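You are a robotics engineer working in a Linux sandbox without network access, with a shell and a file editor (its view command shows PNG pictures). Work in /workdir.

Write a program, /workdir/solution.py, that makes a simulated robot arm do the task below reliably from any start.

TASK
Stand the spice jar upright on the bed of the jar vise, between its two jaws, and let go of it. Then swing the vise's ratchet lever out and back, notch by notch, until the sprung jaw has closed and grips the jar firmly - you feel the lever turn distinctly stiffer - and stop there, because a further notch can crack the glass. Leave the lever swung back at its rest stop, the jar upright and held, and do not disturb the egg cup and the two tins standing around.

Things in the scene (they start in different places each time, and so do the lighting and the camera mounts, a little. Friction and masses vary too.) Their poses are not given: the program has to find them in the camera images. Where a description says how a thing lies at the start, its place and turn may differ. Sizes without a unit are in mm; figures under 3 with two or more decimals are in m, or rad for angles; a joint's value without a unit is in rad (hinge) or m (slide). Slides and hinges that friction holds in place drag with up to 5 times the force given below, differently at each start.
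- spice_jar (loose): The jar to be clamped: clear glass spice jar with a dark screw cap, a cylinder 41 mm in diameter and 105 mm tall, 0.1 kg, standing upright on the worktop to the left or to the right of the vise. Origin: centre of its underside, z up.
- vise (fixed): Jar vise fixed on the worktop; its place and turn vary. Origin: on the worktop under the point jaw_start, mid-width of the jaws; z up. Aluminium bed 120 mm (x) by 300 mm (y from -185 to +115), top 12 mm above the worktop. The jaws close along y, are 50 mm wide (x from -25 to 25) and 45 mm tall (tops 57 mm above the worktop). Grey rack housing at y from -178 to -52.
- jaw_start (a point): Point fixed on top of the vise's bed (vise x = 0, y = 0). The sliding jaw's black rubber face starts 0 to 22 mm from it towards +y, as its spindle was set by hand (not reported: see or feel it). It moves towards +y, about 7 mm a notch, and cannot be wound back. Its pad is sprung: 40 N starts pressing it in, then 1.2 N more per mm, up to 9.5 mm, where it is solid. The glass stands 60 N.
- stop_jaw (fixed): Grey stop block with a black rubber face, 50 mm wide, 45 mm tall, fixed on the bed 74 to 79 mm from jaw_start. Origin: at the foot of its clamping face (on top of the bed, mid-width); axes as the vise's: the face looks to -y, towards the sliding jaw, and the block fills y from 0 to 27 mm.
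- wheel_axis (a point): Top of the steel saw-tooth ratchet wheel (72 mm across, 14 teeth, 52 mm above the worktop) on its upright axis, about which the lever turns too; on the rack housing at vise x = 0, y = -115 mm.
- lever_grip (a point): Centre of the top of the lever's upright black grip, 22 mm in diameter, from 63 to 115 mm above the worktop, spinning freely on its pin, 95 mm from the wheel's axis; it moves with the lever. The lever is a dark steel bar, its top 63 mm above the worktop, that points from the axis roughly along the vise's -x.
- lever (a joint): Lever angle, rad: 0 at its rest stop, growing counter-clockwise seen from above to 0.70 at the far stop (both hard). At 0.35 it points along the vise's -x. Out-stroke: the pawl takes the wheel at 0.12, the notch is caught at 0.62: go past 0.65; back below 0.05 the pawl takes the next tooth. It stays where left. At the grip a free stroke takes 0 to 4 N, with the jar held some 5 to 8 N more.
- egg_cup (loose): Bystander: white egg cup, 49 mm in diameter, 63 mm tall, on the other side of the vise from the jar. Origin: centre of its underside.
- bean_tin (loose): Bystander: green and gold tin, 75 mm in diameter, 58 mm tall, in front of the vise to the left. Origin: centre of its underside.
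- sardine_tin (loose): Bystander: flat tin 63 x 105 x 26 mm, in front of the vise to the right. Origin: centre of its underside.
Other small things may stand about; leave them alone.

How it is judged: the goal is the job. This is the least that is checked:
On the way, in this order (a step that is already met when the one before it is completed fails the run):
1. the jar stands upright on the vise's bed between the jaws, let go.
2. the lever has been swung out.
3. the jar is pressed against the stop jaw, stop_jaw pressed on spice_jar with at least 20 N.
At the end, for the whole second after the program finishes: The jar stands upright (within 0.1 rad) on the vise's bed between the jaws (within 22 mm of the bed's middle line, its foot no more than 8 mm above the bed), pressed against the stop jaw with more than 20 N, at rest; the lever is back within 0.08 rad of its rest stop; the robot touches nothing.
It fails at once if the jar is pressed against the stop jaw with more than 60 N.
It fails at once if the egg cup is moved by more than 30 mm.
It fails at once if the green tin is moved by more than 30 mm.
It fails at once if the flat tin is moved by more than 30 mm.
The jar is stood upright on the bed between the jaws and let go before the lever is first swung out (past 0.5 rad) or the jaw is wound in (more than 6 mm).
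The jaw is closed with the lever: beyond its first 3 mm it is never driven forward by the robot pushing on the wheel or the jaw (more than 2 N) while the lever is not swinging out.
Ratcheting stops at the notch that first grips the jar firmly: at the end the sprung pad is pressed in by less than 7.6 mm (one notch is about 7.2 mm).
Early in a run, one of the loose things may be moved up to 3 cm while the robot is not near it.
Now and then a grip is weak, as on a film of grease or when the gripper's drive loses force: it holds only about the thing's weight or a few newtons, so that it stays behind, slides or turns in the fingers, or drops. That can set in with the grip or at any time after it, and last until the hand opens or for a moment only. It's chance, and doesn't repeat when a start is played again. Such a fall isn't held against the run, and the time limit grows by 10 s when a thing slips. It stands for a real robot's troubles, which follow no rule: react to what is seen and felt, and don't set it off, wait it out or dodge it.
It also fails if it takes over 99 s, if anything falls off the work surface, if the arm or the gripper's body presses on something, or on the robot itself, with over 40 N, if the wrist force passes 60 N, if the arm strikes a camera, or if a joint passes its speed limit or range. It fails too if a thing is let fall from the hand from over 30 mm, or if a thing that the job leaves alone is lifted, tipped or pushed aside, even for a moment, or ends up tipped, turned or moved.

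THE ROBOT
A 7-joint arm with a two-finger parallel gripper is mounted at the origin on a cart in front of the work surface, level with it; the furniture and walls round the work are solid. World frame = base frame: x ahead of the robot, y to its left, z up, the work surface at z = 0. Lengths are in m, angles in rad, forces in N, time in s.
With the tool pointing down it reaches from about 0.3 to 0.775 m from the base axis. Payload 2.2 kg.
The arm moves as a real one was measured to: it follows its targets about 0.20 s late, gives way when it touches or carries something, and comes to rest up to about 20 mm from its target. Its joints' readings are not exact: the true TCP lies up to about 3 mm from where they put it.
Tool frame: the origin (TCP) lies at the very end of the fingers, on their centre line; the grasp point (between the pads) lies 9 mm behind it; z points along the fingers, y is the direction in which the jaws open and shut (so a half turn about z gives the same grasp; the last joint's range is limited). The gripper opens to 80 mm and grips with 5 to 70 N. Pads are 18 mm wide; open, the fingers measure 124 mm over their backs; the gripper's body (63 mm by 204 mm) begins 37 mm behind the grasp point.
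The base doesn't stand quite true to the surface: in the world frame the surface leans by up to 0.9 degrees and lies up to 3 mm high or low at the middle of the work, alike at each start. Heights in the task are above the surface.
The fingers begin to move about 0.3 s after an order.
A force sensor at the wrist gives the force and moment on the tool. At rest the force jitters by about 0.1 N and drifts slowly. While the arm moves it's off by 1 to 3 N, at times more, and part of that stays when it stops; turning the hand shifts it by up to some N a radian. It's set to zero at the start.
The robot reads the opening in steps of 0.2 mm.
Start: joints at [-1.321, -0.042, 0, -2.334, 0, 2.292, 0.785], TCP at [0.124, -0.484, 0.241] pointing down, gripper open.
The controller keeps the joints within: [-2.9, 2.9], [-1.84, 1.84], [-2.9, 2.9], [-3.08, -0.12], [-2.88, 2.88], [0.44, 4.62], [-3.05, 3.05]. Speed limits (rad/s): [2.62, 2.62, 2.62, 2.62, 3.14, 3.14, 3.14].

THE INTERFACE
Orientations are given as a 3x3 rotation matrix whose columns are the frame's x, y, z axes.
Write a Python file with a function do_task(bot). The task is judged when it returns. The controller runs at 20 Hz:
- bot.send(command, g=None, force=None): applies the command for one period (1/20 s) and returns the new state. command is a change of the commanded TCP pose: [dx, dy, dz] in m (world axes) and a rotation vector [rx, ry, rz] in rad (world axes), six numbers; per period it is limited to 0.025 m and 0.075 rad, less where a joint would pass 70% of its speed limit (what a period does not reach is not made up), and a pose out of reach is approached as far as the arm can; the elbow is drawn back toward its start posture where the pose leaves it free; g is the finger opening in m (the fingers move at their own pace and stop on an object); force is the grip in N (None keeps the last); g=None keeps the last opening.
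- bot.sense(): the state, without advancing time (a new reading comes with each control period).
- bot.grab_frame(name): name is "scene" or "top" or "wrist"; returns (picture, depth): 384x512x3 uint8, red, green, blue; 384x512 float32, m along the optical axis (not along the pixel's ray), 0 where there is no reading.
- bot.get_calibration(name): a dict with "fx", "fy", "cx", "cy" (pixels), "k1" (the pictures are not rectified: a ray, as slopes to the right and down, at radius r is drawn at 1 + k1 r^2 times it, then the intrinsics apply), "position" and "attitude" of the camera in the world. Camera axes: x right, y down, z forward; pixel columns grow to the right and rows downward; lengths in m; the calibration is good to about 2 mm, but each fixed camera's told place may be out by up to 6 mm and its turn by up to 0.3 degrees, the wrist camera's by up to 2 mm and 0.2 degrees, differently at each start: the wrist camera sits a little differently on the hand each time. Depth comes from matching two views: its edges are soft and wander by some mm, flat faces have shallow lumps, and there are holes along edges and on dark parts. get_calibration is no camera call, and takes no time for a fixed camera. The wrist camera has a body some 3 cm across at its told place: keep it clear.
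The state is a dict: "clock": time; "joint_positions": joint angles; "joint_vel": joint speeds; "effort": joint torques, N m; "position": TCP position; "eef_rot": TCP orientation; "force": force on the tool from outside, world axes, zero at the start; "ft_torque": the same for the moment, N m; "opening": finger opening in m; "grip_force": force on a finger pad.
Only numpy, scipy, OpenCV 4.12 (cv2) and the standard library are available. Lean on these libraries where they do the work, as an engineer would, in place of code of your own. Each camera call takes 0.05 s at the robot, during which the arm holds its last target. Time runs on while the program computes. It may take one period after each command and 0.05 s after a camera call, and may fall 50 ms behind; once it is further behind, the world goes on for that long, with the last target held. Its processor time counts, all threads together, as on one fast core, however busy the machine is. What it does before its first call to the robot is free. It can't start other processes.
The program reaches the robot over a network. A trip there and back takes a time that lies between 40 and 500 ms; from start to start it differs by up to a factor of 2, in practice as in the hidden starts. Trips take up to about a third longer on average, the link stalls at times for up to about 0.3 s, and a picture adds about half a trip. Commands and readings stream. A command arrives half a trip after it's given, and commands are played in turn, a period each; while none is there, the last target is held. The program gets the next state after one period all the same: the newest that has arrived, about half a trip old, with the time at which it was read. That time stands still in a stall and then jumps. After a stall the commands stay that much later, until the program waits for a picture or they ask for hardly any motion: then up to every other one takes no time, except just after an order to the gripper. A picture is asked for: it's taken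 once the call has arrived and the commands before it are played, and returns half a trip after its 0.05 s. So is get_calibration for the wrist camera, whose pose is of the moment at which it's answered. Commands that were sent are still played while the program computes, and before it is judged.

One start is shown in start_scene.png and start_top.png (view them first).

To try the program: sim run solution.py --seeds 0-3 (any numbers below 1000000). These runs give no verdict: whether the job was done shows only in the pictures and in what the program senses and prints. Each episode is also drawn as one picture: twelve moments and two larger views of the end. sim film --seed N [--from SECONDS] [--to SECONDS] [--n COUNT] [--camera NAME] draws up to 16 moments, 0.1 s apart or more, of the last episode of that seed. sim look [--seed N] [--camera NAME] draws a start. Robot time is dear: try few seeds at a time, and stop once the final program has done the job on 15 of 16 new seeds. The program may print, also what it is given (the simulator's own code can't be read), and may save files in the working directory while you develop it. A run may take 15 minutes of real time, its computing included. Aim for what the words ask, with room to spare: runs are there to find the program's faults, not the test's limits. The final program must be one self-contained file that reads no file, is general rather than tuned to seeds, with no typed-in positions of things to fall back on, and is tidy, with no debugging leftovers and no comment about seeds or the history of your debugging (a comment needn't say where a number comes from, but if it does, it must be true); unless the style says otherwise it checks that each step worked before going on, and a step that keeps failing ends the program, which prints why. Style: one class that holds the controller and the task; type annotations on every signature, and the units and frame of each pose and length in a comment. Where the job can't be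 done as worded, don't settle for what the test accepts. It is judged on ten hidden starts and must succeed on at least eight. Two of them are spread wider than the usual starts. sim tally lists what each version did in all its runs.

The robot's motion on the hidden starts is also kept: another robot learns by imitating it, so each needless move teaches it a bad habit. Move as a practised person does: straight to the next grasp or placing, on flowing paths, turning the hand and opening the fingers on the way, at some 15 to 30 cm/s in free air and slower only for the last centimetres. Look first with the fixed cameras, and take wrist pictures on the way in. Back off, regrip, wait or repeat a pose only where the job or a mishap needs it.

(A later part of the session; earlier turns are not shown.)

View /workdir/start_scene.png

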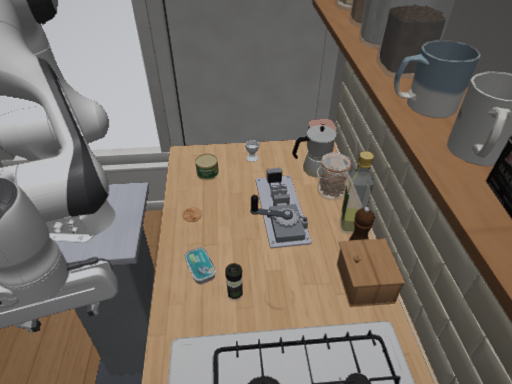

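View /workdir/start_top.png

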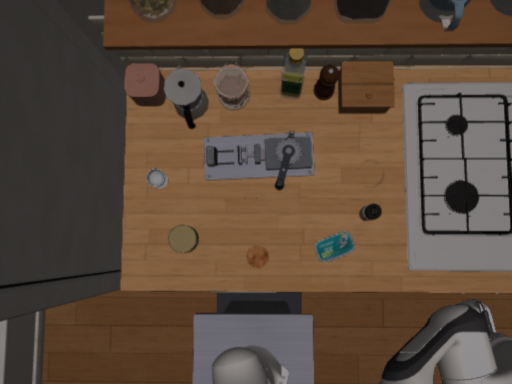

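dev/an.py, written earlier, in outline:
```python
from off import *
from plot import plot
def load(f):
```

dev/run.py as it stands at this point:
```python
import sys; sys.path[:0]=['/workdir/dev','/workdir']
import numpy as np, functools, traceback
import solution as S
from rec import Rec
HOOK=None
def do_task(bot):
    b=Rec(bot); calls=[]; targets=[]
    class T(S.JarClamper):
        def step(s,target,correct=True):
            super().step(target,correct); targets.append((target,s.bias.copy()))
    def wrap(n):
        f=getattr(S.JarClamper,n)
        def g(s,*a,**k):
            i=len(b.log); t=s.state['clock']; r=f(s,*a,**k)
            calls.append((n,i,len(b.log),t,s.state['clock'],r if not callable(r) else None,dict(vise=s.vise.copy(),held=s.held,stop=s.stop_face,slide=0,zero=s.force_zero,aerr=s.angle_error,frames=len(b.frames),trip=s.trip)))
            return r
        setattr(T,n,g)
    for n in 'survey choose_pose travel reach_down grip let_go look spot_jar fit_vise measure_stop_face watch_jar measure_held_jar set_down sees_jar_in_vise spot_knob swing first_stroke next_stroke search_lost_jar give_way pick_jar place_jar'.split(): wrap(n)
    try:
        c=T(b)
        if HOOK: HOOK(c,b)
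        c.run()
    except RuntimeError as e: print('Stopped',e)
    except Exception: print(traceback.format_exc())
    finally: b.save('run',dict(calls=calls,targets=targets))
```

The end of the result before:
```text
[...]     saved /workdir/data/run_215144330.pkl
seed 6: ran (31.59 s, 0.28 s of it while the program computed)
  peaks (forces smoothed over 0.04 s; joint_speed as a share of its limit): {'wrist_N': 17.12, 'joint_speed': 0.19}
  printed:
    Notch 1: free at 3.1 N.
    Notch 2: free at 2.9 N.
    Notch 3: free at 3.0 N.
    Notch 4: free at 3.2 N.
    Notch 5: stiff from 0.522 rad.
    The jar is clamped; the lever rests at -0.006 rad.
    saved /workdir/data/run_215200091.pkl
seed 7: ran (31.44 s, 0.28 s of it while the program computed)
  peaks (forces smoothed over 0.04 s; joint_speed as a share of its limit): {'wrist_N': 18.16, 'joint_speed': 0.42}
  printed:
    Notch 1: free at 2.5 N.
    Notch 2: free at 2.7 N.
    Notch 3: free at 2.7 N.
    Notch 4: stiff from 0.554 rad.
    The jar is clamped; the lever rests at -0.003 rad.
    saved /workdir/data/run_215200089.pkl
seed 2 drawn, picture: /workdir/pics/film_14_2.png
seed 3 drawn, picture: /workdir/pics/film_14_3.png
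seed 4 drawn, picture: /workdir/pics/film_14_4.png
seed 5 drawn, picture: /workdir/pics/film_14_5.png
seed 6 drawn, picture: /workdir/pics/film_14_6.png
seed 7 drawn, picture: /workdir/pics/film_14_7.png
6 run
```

```bash
cd /workdir; cat > dev/sum.py <<'E'
from an import *
rows=[]
for f in sys.argv[1:]:
    o,g=load(f); t=g('clock');p=g('position'); lv=lever(o,g)
    W=[fr for fr in o['frames'] if fr['name']=='wrist']
    v=np.linalg.norm(np.diff(p,axis=0),axis=1)/np.maximum(np.diff(t),0.04)
    pics=[cv2.resize(cv2.convertScaleAbs(W[i]['pic'][...,::-1],alpha=1.3),(341,256)) for i in (0,1,-1)]
    rows.append(np.hstack(pics+[plot(lv,W=480,H=256,title=f[-13:]),plot([(t[1:],v),(t,g('opening')),(t,p[:,2])],W=497,H=256,xl=(0,16))]))
    C=o['extra']['calls']; print(f,[ (c[0],pv(c[6]['held'])[[0,1,2,4]]) for c in C if c[0] in('pick_jar','measure_held_jar') and c[6]['held'] is not None],'aerr %.3f stop %.4f trip %.3f'%(C[-1][6]['aerr'],C[-1][6]['stop'],C[-1][6]['trip']),[pv(c[6]['vise'])[[0,1,3]] for c in C if c[0]=='fit_vise'],[c[5] for c in C if c[0]=='spot_knob'])
cv2.imwrite('data/p.png',np.vstack(rows))
E
python3 dev/sum.py data/run_215152783.pkl data/run_215151965.pkl data/run_215146210.pkl data/run_215144330.pkl data/run_215200091.pkl data/run_215200089.pkl
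```

View /workdir/data/p.png

```text
data/run_215152783.pkl [('pick_jar', array([-2.307,  0.   , 77.733, -0.   ])), ('measure_held_jar', array([ 1.48 , -0.153, 78.332,  0.009]))] aerr -0.012 stop 0.0790 trip 0.111 [array([547.137,  23.676,  -0.18 ]), array([544.237,  17.345,  -0.152]), array([541.299,  23.905,  -0.151])] [array([-0.0898, -0.0822,  0.0629]), array([-0.0923, -0.083 ,  0.0629])]
data/run_215151965.pkl [('pick_jar', array([49.154,  0.   , 61.224,  0.604])), ('measure_held_jar', array([47.506, -0.48 , 62.792,  0.605]))] aerr -0.014 stop 0.0784 trip 0.094 [array([592.551,  16.517,   0.038]), array([596.925,  17.019,   0.077]), array([595.212,  23.079,   0.063])] [array([-0.0924, -0.0845,  0.063 ]), array([-0.0942, -0.0822,  0.063 ])]
data/run_215146210.pkl [('pick_jar', array([-9.398,  0.   , 71.613, -0.01 ])), ('measure_held_jar', array([-5.13 ,  0.457, 72.826,  0.   ]))] aerr -0.008 stop 0.0782 trip 0.117 [array([544.22 ,  62.259,  -0.188]), array([552.961,  56.3  ,  -0.151]), array([550.615,  61.247,  -0.152])] [array([-0.0908, -0.0845,  0.0625]), array([-0.0928, -0.0828,  0.0624])]
data/run_215144330.pkl [('pick_jar', array([23.735,  0.   , 71.811,  0.293])), ('measure_held_jar', array([20.669,  1.246, 73.273,  0.295]))] aerr -0.031 stop 0.0784 trip 0.078 [array([533.135, -73.011,  -0.061]), array([536.885, -78.191,  -0.02 ]), array([535.212, -73.876,  -0.03 ])] [array([-0.0911, -0.0816,  0.0629]), array([-0.0925, -0.081 ,  0.0629])]
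data/run_215200091.pkl [('pick_jar', array([-3.155,  0.   , 74.557, -0.007])), ('measure_held_jar', array([-3.37 , -0.003, 75.316,  0.001]))] aerr -0.023 stop 0.0790 trip 0.083 [array([545.607, -10.104,  -0.053]), array([549.254, -11.364,  -0.025]), array([547.388,  -8.924,  -0.026])] [array([-0.0919, -0.0842,  0.0628]), array([-0.0939, -0.0819,  0.0627])]
data/run_215200089.pkl [('pick_jar', array([-0.423,  0.   , 74.57 , -0.006])), ('measure_held_jar', array([-2.762, -1.887, 74.287, -0.012]))] aerr -0.008 stop 0.0790 trip 0.061 [array([546.011, -15.238,  -0.117]), array([549.758, -16.362,  -0.09 ]), array([547.947, -12.823,  -0.089])] [array([-0.0924, -0.0855,  0.0633]), array([-0.0936, -0.0822,  0.0633])]
```

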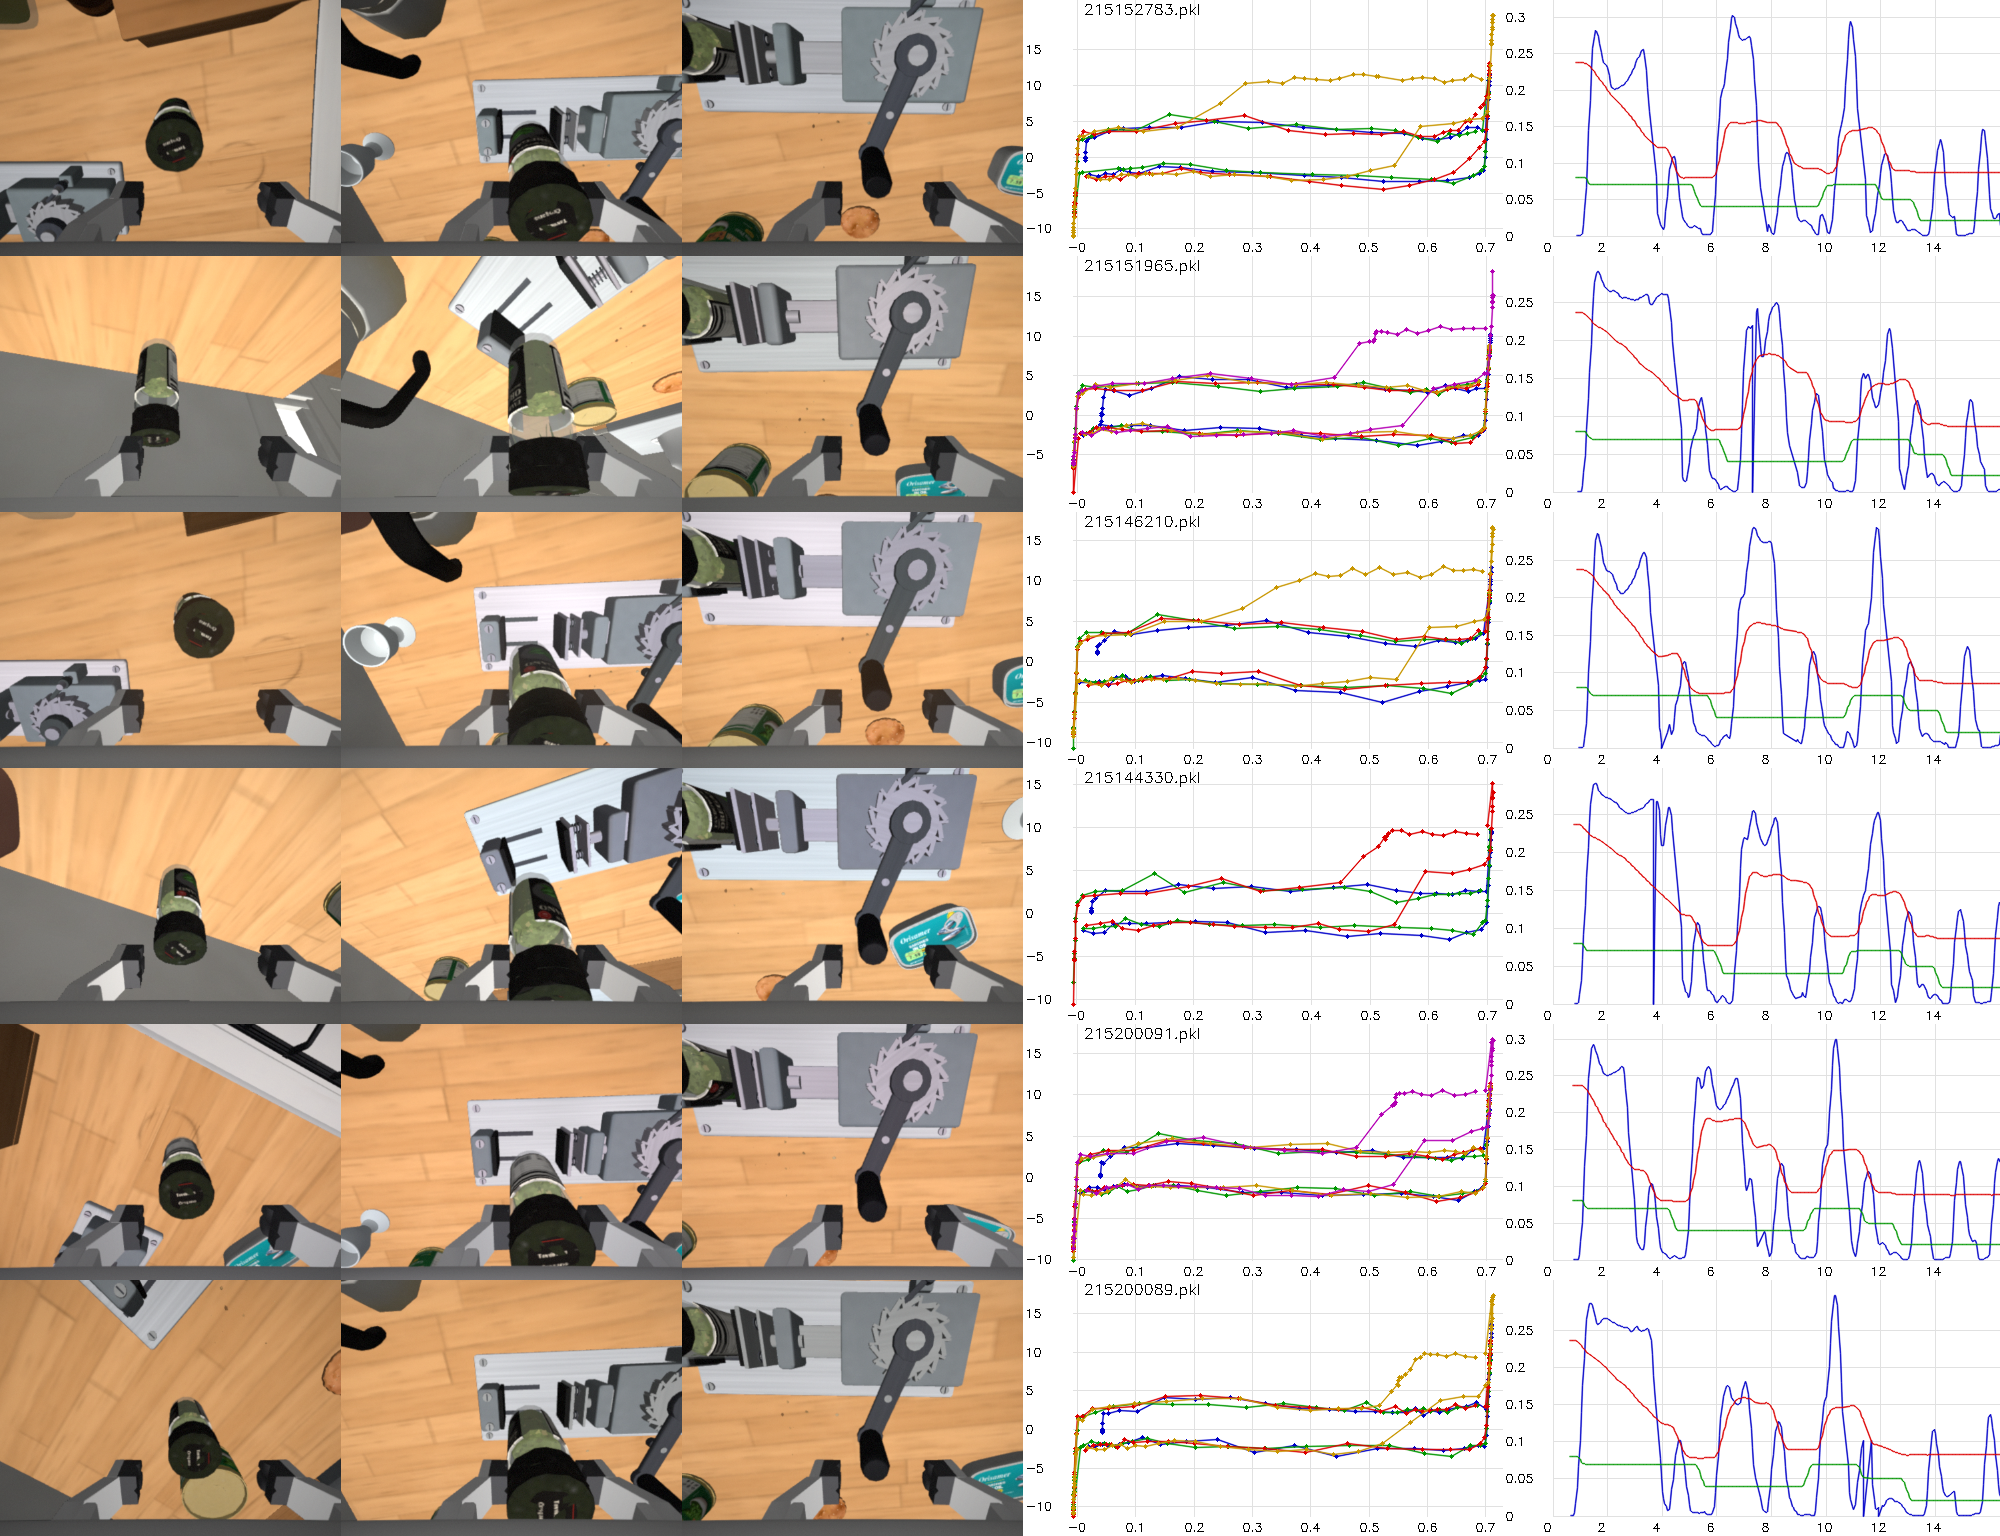

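```bash
cd /workdir; python3 dev/an.py data/run_215146210.pkl | head -24
cat > dev/exdrop.py <<'E'
import sys; sys.path[:0]=['/workdir/dev','/workdir']
import run, solution as S, numpy as np
def make(after, weak_lever=None):
    def hook(c,b):
        send=b.send; st=dict(n=0,done=False,k=0,weak=False)
        def s(cmd,g=None,force=None):
            if after is not None and c.held is not None and not st['done']:
                st['n']+=1
                if st['n']==after: g=0.05
                if st['n']==after+4: g=0.0; st['done']=True
            if weak_lever and c.stroke_velocity!=0:
                st['k']+=1
                if st['k']==weak_lever: st['weak']=True
            if st['weak'] and g is not None and g>0.03: st['weak']=False
            return send(cmd,g,5.0 if st['weak'] else force)
        b.send=s
    return hook
E
for k in "a 1 40" "b 14 115" "c 22 150"; do set -- $k; cat > dev/exdrop_$1.py <<E
import sys; sys.path[:0]=['/workdir/dev','/workdir']
import run, exdrop
run.HOOK=exdrop.make($2,$3)
do_task=run.do_task
E
done
sim run dev/exdrop_a.py --seeds 4; sim run dev/exdrop_b.py --seeds 6-7
```

View /workdir/data/p.png

```text
  0.00   0.57 survey           [ 596.34  -212.834    0.739   -0.188    0.015    0.001] [544.219  62.259   2.096  -0.188   0.015   0.001]
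  0.57   6.00 pick_jar         True [-9.398  0.    71.613  0.    -0.01   3.142]
  0.57   3.57 travel           True [24.8  9.5 -5.2]
  0.57   0.57 fit_vise         True [544.22   62.259   2.158  -0.188   0.015   0.001]
  0.57   0.57 choose_pose      [ 597.459 -213.1     77.73    -0.188    0.015   -3.141] 
  3.57   3.80 look             None 
  3.80   6.00 grip             True [-8.6  1.3  5.4]
  3.80   4.65 reach_down       True [  5.8   1.9 -40.4]
  3.80   3.80 spot_jar         [ 617.6   -230.414    1.606   -0.188    0.011   -0.013] 
  6.00  10.75 place_jar        True 
  6.00   8.05 travel           True [ -4.9  51.4 -14.1]
  6.00   6.00 choose_pose      [562.778 108.629  82.432  -0.187   0.001   3.129] 
  8.45   8.85 look             None 
  8.85  10.20 set_down         True [ -2.3   0.1 -11.8]
  8.85   9.55 reach_down       True [  7.4   0.6 -26.8]
  8.85   8.85 measure_held_jar True [-5.13   0.457 72.826 -0.     0.     3.141]
  8.85   8.85 fit_vise         True [552.961  56.3     1.515  -0.151   0.008  -0.008]
  8.85   8.85 measure_stop_face None (0.07818782088448875, 0)
 10.20  10.75 let_go           None 
 10.75  12.10 travel           True [-29.4 -19.2   3.4]
 12.10  12.33 look             None 
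 12.33  14.43 grip             True [-0.1  0.3  0.4]
 12.33  13.08 reach_down       True [  4.2  -4.1 -29.8]
 12.33  12.33 fit_vise         True [550.615  61.247   1.128  -0.152   0.009  -0.007]
seed 4: ran (39.07 s, 0.37 s of it while the program computed)
  peaks (forces smoothed over 0.04 s; joint_speed as a share of its limit): {'wrist_N': 18.07, 'joint_speed': 0.26}
  printed:
    At 7.0 s the jar is not where it should be; looking for it.
    Notch 1: free at 3.6 N.
    Notch 2: free at 3.0 N.
    The lever's grip slipped at 0.37 rad; gripping it anew.
    Notch 3: free at 3.8 N.
    Notch 4: stiff from 0.280 rad.
    The jar is clamped; the lever rests at 0.002 rad.
    saved /workdir/data/run_215285718.pkl
seed 4 drawn, picture: /workdir/pics/film_15_4.png
1 run
seed 6: ran (11.12 s, 0.46 s of it while the program computed)
  peaks (forces smoothed over 0.04 s; joint_speed as a share of its limit): {'wrist_N': 2.66, 'joint_speed': 0.31}
  printed:
    At 6.1 s the jar is not where it should be; looking for it.
    Stopped there is no room for the hand to grip the jar
    saved /workdir/data/run_215308338.pkl
seed 7: ran (22.01 s, 0.64 s of it while the program computed)
  peaks (forces smoothed over 0.04 s; joint_speed as a share of its limit): {'wrist_N': 2.62, 'joint_speed': 0.42}
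  printed:
    At 7.3 s the jar is not where it should be; looking for it.
    Stopped there is no room for the hand to grip the jar
    saved /workdir/data/run_215324463.pkl
seed 6 drawn, picture: /workdir/pics/film_17_6.png
seed 7 drawn, picture: /workdir/pics/film_17_7.png
2 run
```

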